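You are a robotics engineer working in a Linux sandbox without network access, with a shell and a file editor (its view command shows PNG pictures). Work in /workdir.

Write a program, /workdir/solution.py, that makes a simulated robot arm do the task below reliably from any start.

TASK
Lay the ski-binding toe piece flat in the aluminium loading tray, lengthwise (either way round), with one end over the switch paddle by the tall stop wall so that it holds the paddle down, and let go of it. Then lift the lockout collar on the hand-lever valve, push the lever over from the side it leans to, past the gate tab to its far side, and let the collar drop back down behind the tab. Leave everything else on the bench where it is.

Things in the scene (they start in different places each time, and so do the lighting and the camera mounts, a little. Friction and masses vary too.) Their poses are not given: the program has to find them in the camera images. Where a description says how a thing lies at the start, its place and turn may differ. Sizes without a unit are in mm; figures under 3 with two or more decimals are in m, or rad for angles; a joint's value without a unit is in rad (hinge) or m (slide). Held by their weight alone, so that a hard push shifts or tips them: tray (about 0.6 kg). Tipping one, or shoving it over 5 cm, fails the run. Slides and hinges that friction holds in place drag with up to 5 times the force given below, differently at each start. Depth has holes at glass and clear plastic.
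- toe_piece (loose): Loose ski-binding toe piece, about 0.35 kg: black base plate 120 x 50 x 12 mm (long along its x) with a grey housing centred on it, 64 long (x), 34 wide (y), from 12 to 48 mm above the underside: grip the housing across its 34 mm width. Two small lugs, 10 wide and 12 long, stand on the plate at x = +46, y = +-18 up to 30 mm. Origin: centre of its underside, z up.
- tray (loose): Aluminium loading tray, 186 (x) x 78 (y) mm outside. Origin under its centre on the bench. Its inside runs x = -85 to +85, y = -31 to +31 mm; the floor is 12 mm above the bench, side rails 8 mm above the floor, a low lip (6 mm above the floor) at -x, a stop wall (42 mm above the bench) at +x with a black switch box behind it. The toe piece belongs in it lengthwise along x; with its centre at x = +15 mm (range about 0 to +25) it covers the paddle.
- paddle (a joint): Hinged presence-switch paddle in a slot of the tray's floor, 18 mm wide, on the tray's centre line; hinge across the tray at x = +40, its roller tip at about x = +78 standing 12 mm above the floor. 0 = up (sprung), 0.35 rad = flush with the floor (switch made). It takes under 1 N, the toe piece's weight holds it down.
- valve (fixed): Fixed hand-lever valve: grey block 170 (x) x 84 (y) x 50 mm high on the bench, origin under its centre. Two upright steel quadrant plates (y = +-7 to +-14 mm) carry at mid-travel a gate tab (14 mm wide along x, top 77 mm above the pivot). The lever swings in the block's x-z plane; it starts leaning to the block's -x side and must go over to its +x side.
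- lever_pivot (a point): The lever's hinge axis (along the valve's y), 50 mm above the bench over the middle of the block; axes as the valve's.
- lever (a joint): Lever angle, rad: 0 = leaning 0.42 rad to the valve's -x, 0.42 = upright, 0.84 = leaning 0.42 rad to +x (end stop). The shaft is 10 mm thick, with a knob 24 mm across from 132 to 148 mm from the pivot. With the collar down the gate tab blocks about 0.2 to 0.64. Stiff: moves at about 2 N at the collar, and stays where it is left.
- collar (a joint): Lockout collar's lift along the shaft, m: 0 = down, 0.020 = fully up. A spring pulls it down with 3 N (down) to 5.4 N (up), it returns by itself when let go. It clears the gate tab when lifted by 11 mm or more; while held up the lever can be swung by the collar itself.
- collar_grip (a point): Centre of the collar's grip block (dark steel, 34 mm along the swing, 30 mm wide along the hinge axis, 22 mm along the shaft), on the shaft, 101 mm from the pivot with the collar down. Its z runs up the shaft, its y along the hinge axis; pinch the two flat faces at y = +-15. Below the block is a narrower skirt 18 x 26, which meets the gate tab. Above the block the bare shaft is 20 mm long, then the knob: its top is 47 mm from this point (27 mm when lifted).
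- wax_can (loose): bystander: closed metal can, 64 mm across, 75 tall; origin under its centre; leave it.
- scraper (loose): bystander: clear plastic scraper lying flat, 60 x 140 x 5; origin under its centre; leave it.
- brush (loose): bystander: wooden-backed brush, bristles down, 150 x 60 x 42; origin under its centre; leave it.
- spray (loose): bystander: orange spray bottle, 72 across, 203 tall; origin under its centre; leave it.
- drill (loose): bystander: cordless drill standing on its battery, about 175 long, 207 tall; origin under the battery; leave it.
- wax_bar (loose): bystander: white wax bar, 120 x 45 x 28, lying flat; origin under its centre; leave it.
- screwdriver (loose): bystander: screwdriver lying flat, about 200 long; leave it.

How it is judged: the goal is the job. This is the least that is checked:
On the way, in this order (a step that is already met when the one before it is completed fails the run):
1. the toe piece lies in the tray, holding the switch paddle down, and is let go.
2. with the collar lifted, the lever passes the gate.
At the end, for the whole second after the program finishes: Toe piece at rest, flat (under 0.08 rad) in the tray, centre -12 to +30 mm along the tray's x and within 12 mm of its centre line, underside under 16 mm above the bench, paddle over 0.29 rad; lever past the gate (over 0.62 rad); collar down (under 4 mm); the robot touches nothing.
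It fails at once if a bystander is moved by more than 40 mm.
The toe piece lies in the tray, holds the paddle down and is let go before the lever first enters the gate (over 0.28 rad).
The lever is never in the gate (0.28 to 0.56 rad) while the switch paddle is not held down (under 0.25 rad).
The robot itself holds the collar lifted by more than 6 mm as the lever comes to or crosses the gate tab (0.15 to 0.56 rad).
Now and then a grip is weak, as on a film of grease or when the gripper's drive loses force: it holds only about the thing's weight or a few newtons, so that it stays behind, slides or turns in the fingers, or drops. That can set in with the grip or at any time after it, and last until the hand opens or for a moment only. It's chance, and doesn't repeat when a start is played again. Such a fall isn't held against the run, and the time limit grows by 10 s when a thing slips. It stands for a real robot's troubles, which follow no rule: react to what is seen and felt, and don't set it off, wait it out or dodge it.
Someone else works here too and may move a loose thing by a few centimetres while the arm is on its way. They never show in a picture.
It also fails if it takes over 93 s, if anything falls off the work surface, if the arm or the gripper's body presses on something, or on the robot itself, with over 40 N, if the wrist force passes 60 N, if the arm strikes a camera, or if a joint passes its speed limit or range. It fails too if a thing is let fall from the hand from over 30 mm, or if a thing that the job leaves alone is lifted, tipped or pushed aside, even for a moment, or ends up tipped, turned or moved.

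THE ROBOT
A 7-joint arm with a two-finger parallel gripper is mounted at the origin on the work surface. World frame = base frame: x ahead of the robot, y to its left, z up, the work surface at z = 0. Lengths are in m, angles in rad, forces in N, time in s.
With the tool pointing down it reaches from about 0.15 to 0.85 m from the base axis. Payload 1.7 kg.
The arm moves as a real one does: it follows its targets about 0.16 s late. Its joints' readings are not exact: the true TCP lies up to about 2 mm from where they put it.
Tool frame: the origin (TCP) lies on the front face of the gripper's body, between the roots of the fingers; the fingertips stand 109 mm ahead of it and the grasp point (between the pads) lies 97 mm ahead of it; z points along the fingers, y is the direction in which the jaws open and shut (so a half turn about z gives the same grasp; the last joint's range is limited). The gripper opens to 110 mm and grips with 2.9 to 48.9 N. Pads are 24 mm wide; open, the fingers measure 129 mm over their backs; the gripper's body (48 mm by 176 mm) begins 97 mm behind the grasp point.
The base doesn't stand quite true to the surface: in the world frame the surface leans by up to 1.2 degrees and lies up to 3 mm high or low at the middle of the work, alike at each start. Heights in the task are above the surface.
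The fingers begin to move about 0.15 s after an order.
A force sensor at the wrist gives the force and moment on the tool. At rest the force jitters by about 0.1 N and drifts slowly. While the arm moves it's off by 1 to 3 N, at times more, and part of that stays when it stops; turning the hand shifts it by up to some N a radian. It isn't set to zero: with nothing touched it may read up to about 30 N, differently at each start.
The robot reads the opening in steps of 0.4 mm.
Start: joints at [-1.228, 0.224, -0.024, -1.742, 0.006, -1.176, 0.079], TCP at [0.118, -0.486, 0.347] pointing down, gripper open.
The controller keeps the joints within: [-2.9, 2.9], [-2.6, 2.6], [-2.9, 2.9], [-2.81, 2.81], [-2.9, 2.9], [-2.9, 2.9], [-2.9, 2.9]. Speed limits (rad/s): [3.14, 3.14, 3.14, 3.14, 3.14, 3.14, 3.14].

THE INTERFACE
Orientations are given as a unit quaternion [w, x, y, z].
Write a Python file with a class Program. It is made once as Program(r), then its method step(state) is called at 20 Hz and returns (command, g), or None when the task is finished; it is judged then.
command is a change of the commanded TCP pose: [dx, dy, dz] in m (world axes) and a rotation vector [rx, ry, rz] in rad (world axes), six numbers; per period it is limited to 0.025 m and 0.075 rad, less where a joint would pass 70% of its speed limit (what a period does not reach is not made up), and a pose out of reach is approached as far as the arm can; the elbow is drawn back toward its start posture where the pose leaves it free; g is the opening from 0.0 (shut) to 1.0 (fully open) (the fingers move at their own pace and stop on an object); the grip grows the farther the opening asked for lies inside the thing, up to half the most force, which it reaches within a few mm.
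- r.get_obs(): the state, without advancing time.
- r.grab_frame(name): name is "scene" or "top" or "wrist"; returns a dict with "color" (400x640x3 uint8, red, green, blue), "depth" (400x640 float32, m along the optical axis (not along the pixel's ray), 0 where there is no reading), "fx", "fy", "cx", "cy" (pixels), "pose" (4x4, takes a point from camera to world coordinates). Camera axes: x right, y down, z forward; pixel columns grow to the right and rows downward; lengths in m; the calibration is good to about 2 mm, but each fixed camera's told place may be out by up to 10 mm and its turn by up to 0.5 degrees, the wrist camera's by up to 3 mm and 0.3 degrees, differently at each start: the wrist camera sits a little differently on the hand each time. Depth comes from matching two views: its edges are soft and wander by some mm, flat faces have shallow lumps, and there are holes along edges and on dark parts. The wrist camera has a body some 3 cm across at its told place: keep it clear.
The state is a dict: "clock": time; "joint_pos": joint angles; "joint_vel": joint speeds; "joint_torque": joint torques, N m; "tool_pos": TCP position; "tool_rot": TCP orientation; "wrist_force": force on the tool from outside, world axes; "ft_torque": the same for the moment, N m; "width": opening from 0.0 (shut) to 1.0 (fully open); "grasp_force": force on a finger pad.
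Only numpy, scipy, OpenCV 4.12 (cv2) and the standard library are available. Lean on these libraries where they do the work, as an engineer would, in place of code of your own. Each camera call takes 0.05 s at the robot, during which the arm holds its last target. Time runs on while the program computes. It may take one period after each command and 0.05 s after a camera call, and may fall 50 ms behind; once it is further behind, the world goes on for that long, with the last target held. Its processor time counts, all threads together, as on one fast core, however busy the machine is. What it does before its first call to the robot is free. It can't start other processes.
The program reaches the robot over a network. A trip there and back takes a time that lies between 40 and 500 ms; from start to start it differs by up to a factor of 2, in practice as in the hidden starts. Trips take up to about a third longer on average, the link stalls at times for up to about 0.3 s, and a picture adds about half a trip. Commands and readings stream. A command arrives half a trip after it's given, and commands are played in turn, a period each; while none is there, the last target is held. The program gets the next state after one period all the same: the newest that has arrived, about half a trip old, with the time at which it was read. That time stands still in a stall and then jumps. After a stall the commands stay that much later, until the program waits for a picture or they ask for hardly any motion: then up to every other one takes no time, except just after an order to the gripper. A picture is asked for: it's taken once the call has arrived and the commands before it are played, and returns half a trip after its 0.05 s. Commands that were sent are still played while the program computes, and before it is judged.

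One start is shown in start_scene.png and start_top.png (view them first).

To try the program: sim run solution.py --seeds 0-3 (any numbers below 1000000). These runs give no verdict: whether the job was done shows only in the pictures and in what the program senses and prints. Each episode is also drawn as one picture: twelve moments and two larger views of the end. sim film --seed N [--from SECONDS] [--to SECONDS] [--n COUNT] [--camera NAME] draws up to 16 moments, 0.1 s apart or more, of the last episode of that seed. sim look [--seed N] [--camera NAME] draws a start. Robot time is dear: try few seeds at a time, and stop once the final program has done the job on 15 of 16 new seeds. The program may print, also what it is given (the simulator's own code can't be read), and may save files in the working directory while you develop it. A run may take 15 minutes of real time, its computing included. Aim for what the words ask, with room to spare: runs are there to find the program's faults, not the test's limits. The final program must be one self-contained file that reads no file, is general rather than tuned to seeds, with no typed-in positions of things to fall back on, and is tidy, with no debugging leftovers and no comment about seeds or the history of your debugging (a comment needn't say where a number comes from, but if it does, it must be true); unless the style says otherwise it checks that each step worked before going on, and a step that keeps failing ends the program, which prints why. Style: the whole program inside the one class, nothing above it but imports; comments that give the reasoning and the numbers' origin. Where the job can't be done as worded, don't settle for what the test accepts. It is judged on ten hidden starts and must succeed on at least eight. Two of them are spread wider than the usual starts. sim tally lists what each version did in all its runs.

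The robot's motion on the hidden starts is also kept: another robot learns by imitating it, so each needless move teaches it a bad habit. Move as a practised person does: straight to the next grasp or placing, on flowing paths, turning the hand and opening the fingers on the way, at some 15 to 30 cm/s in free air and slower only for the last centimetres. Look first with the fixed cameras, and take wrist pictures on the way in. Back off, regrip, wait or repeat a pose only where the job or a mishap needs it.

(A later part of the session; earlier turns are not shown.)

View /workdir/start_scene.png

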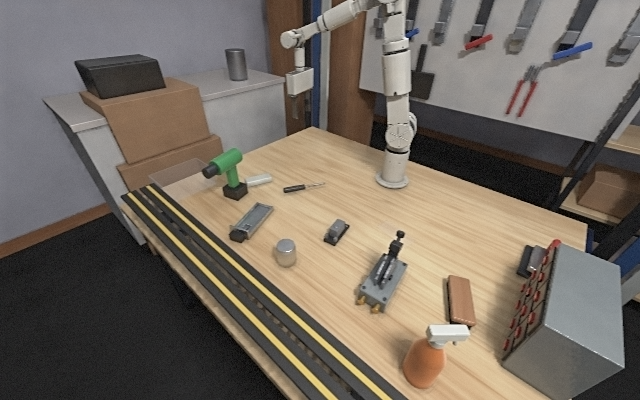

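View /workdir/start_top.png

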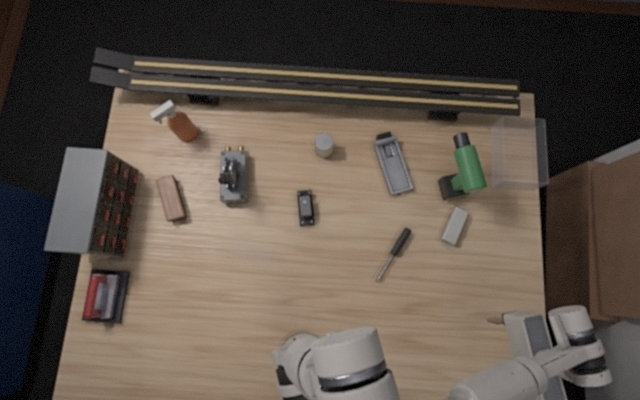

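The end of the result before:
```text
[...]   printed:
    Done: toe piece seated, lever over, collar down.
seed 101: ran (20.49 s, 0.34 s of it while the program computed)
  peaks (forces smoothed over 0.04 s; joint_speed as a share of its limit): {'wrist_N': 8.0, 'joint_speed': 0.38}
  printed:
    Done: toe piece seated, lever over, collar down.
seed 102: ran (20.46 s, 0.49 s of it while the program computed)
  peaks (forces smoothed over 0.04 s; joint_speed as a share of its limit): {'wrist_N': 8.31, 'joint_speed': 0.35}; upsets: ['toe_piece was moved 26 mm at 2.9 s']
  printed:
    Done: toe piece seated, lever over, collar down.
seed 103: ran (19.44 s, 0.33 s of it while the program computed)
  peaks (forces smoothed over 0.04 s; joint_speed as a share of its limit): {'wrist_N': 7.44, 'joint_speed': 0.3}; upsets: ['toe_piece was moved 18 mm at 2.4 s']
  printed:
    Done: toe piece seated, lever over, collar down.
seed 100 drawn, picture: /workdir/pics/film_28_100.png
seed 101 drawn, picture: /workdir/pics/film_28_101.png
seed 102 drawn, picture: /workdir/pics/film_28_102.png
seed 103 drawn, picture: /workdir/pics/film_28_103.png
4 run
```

```bash
cd /workdir; sim run solution.py --seeds 104-109 | grep -v -E "drawn|printed"
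```

```text
seed 104: ran (18.89 s, 0.33 s of it while the program computed)
  peaks (forces smoothed over 0.04 s; joint_speed as a share of its limit): {'wrist_N': 10.59, 'joint_speed': 0.3}
    Done: toe piece seated, lever over, collar down.
seed 105: ran (21.2 s, 0.36 s of it while the program computed)
  peaks (forces smoothed over 0.04 s; joint_speed as a share of its limit): {'wrist_N': 8.98, 'joint_speed': 0.35}; upsets: ['toe_piece was moved 29 mm at 3.2 s']
    Done: toe piece seated, lever over, collar down.
seed 106: ran (21.69 s, 0.42 s of it while the program computed)
  peaks (forces smoothed over 0.04 s; joint_speed as a share of its limit): {'wrist_N': 8.51, 'joint_speed': 0.35}
    Toe piece: it slipped from the fingers; looking again.
    Done: toe piece seated, lever over, collar down.
seed 107: ran (23.45 s, 0.47 s of it while the program computed)
  peaks (forces smoothed over 0.04 s; joint_speed as a share of its limit): {'wrist_N': 6.77, 'joint_speed': 0.36}
    Toe piece: it slipped from the fingers; looking again.
    Done: toe piece seated, lever over, collar down.
seed 108: ran (19.93 s, 0.33 s of it while the program computed)
  peaks (forces smoothed over 0.04 s; joint_speed as a share of its limit): {'wrist_N': 7.92, 'joint_speed': 0.41}; upsets: ['toe_piece was moved 27 mm at 3.0 s']
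    Done: toe piece seated, lever over, collar down.
seed 109: ran (20.17 s, 0.37 s of it while the program computed)
  peaks (forces smoothed over 0.04 s; joint_speed as a share of its limit): {'wrist_N': 7.91, 'joint_speed': 0.27}
    Done: toe piece seated, lever over, collar down.
6 run
```

```bash
cd /workdir; sim film --seed 106 --from 4.5 --to 9 --n 16 --camera wrist; sim film --seed 107 --from 4.5 --to 10.5 --n 16 --camera wrist
```

```text
picture: /workdir/pics/part_2_106.png
picture: /workdir/pics/part_3_107.png
```

View /workdir/pics/part_2_106.png

View /workdir/pics/part_3_107.png

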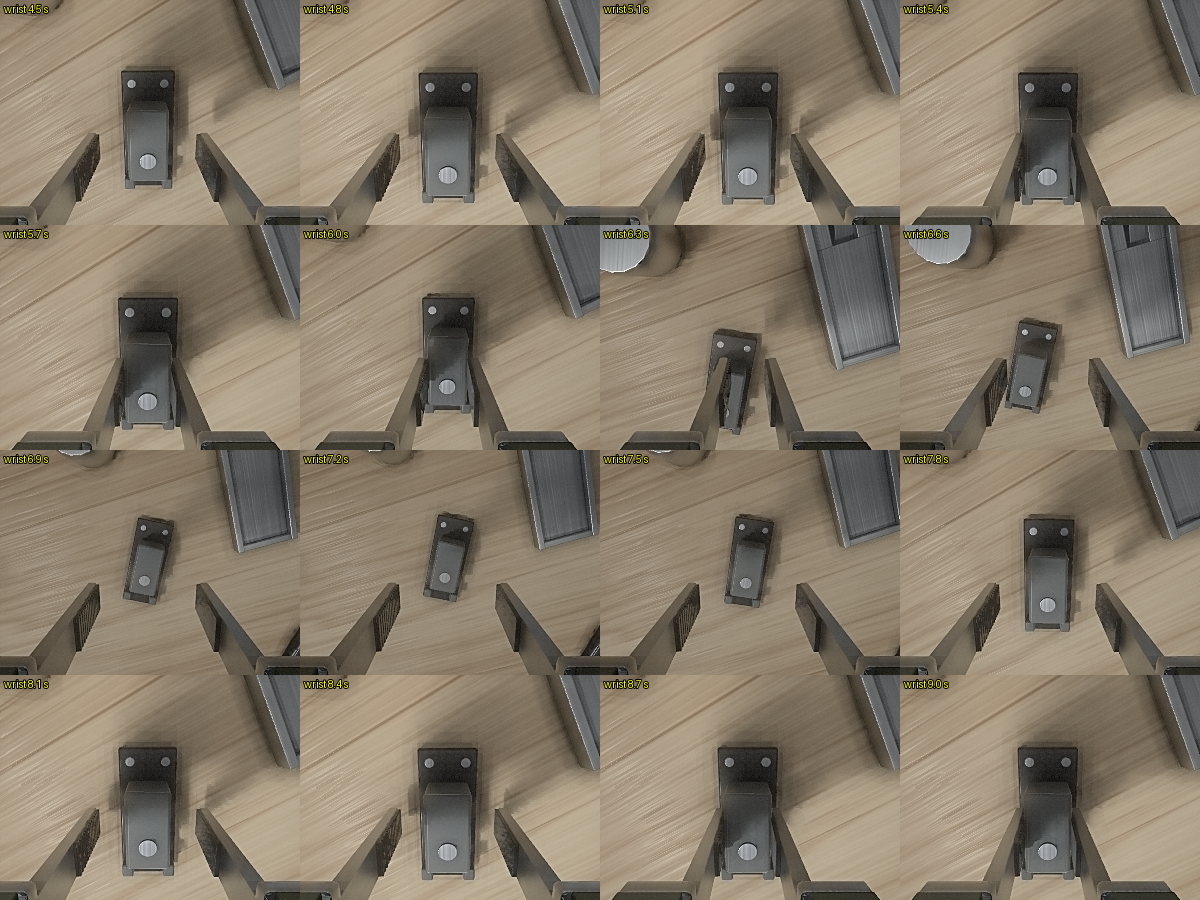

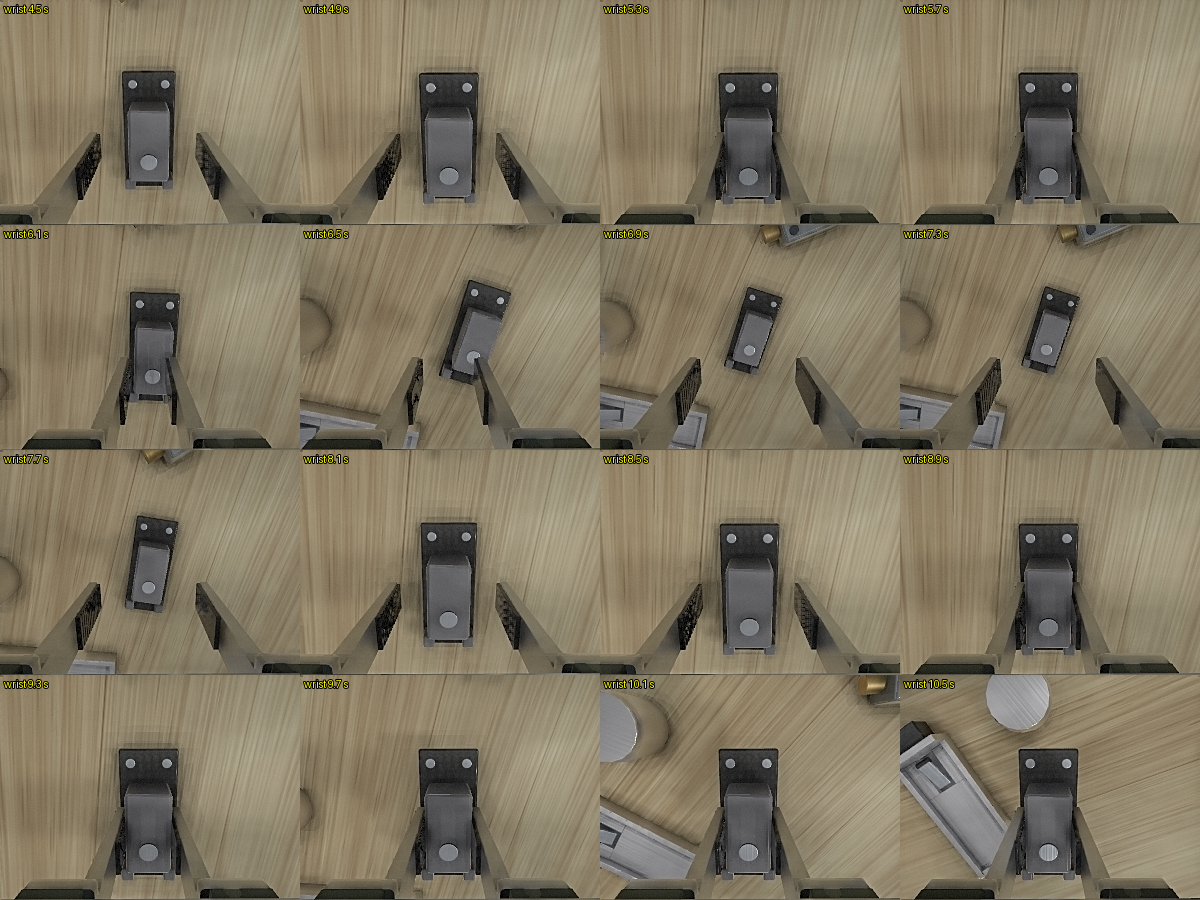

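```bash
cd /workdir; sim run solution.py --seeds 110-115 | grep -v -E "drawn|printed"; python3 - <<'E'
import cv2,glob,numpy as np
T=[]
for s in range(100,116):
    im=cv2.imread(glob.glob(f'/workdir/pics/film_*_{s}.png')[0])[675:]
    t=np.hstack([cv2.resize(im[:,150:450],(200,300)),cv2.resize(im[40:340,660:1160],(500,300))]);cv2.putText(t,str(s),(5,290),0,.8,(0,0,255),2);T.append(t)
for k in(0,1): cv2.imwrite(f'/workdir/e{k}.png',np.vstack([np.hstack(T[i:i+2]) for i in range(8*k,8*k+8,2)]))
E
```

View /workdir/e0.png

View /workdir/e1.png

```text
seed 110: ran (21.52 s, 0.32 s of it while the program computed)
  peaks (forces smoothed over 0.04 s; joint_speed as a share of its limit): {'wrist_N': 10.5, 'joint_speed': 0.37}
    Done: toe piece seated, lever over, collar down.
seed 111: ran (21.21 s, 0.34 s of it while the program computed)
  peaks (forces smoothed over 0.04 s; joint_speed as a share of its limit): {'wrist_N': 9.21, 'joint_speed': 0.45}
    Done: toe piece seated, lever over, collar down.
seed 112: ran (20.81 s, 0.36 s of it while the program computed)
  peaks (forces smoothed over 0.04 s; joint_speed as a share of its limit): {'wrist_N': 8.4, 'joint_speed': 0.34}
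    Done: toe piece seated, lever over, collar down.
seed 113: ran (19.08 s, 0.23 s of it while the program computed)
  peaks (forces smoothed over 0.04 s; joint_speed as a share of its limit): {'wrist_N': 8.8, 'joint_speed': 0.39}
    Done: toe piece seated, lever over, collar down.
seed 114: ran (18.82 s, 0.36 s of it while the program computed)
  peaks (forces smoothed over 0.04 s; joint_speed as a share of its limit): {'wrist_N': 8.38, 'joint_speed': 0.45}
    Done: toe piece seated, lever over, collar down.
seed 115: ran (21.1 s, 0.46 s of it while the program computed)
  peaks (forces smoothed over 0.04 s; joint_speed as a share of its limit): {'wrist_N': 11.01, 'joint_speed': 0.33}
    Done: toe piece seated, lever over, collar down.
6 run
```

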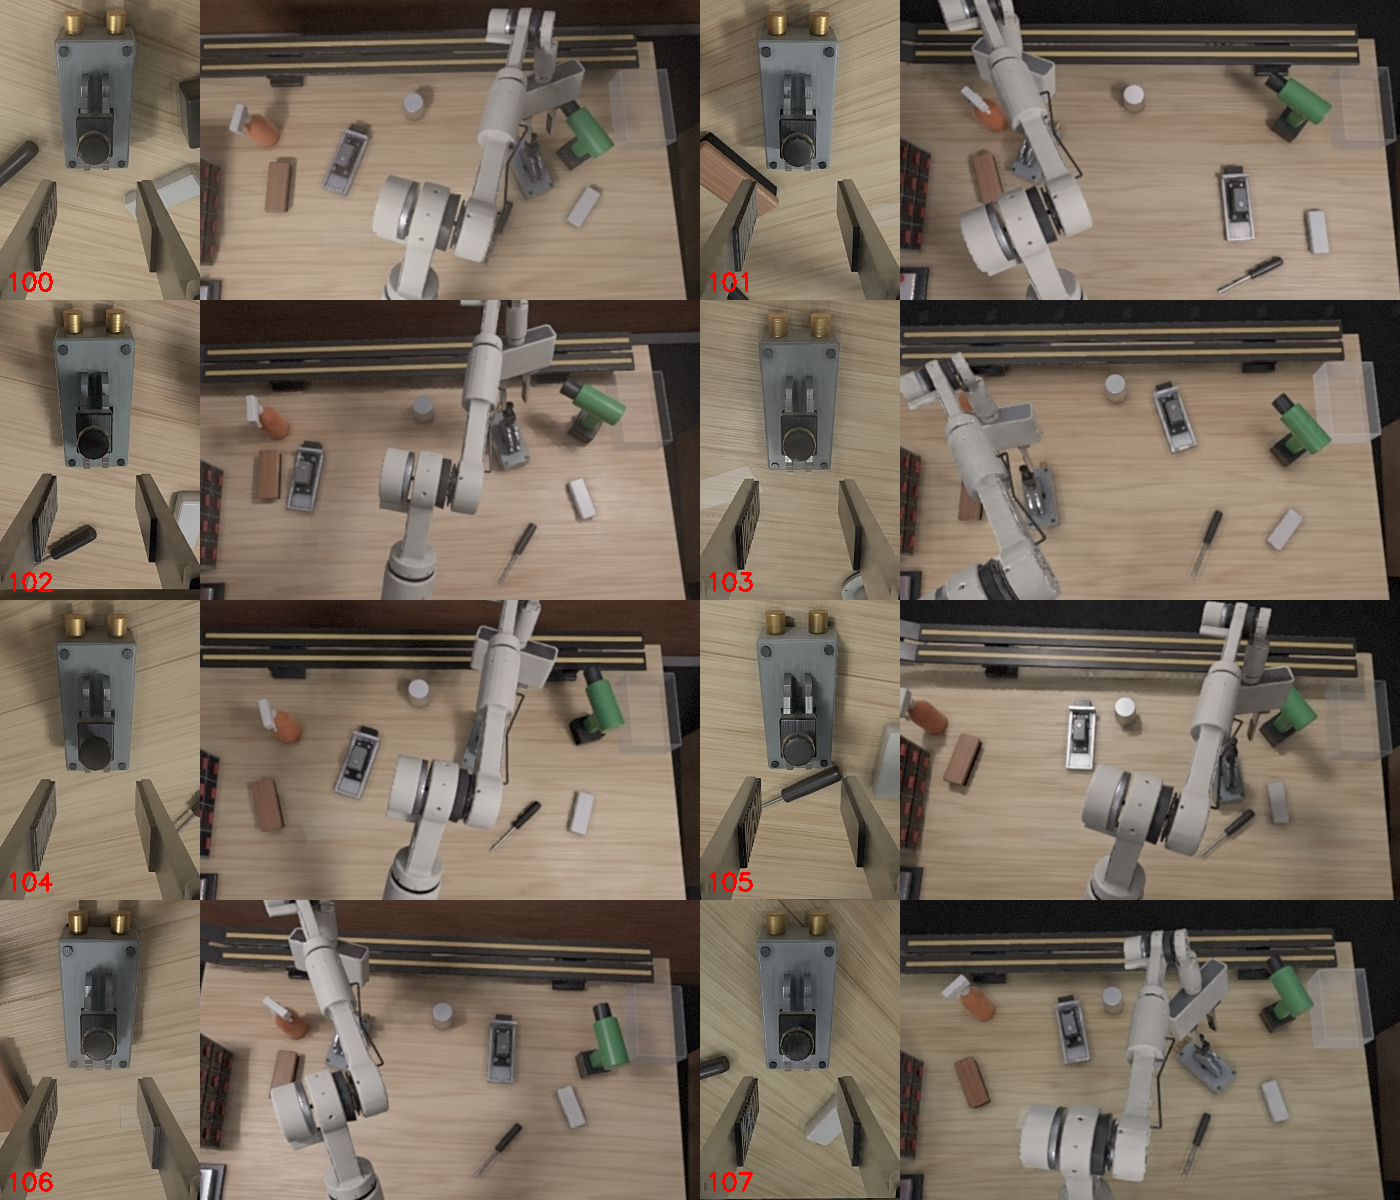

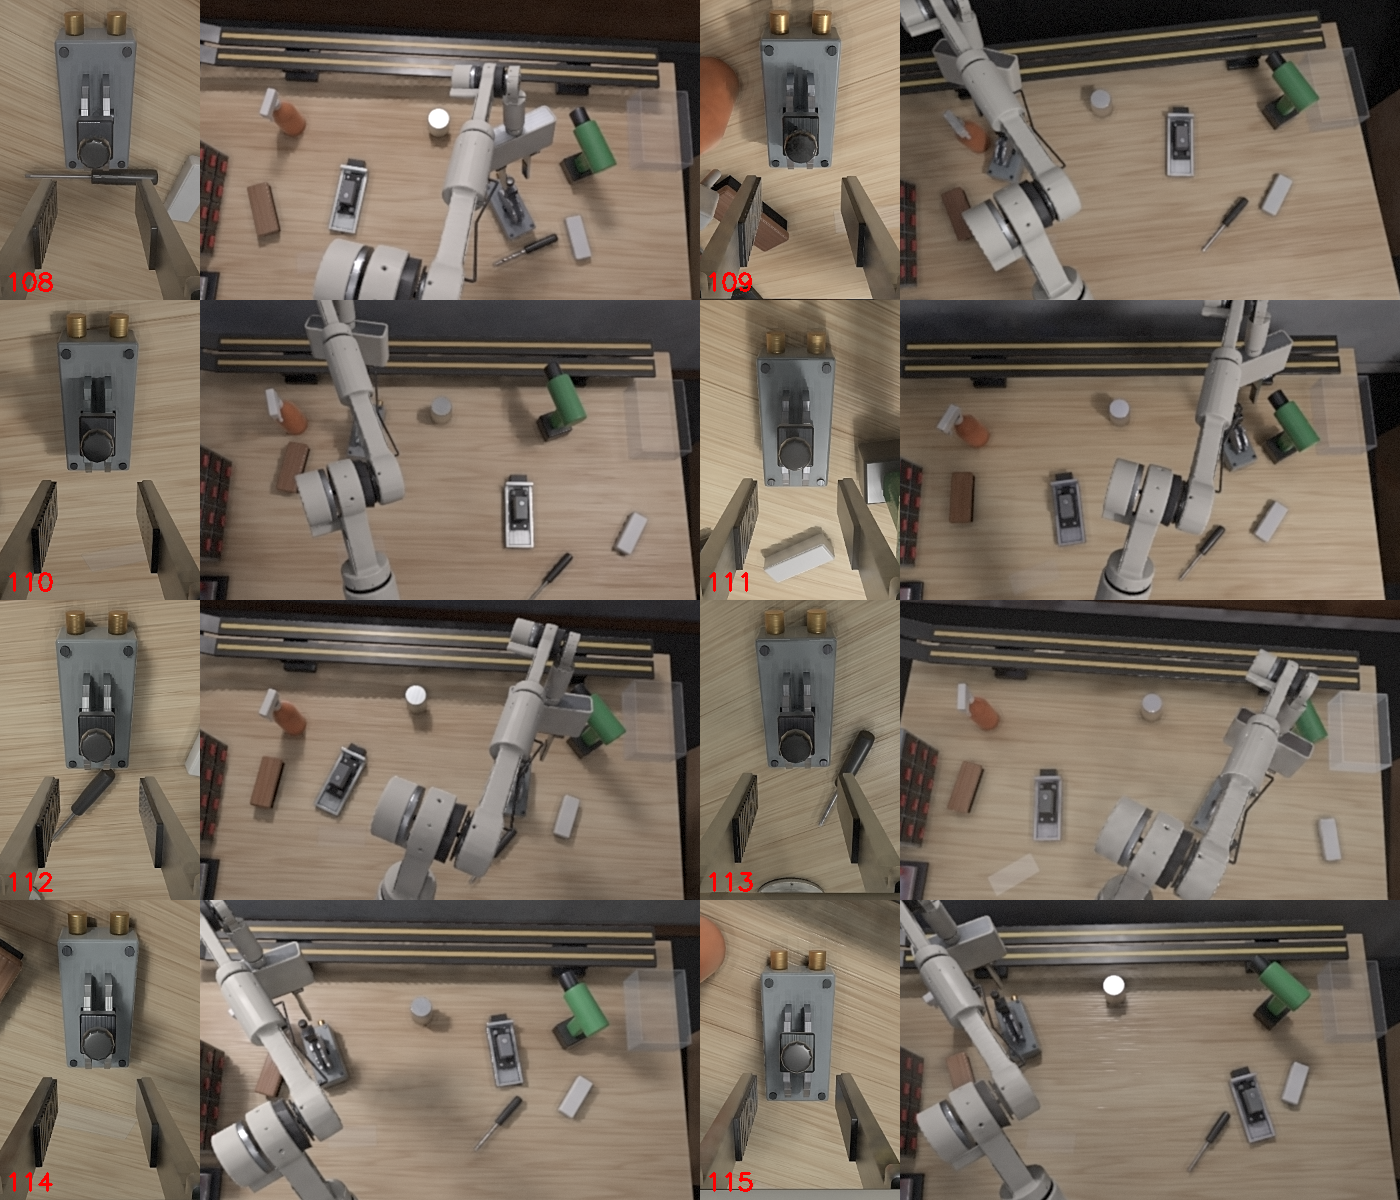

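```bash
cd /workdir; sim tally | tail -25; mkdir -p /tmp/scratch; mv data cap.py coarse.py dev*.py ed.py expl.py i[0-9].py inj.py lv.py off.py pl.py t[0-9].py v[0-9].py viz.py m*.png e[01].png __pycache__ /tmp/scratch/; ls; grep -n -i -E "seed|open\(|pickle" solution.py
```

```text
versions 1-1: 6 runs
version 2, expl.py: 2 runs, on seeds 1-2; peak wrist force 1 N, highest fall 0 mm, largest shift of a thing to be left alone 0 mm
version 3, dev.py: 2 runs, on seeds 1-2; peak wrist force 11 N, highest fall 0 mm, largest shift of a thing to be left alone 0 mm
version 4, dev.py: 6 runs, on seeds 3-8; peak wrist force 12 N, highest fall 0 mm, largest shift of a thing to be left alone 0 mm
version 5, i1.py: 1 runs, on seeds 9; peak wrist force 7 N, highest fall 0 mm, largest shift of a thing to be left alone 0 mm
version 6, i2.py: 1 runs, on seeds 10; peak wrist force 8 N, highest fall 29 mm, largest shift of a thing to be left alone 0 mm
version 7, i3.py: 1 runs, on seeds 4; peak wrist force 48 N, highest fall 19 mm, largest shift of a thing to be left alone 0 mm
version 8, i4.py: 1 runs, on seeds 4; peak wrist force 7 N, highest fall 0 mm, largest shift of a thing to be left alone 0 mm
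version 9, i1.py: 1 runs, on seeds 4; peak wrist force 61 N, highest fall 25 mm, largest shift of a thing to be left alone 0 mm
version 10, i2.py: 1 runs, on seeds 4; peak wrist force 60 N, highest fall 18 mm, largest shift of a thing to be left alone 0 mm
version 11, i1.py: 1 runs, on seeds 11; peak wrist force 10 N, highest fall 0 mm, largest shift of a thing to be left alone 0 mm
version 12, i2.py: 1 runs, on seeds 4; peak wrist force 9 N, highest fall 38 mm, largest shift of a thing to be left alone 0 mm
version 13, solution.py as it stands: 16 runs, on seeds 100-115; peak wrist force 11 N, highest fall 0 mm, largest shift of a thing to be left alone 0 mm
pics
solution.py
start_scene.png
start_top.png
mv: cannot stat '__pycache__': No such file or directory
```

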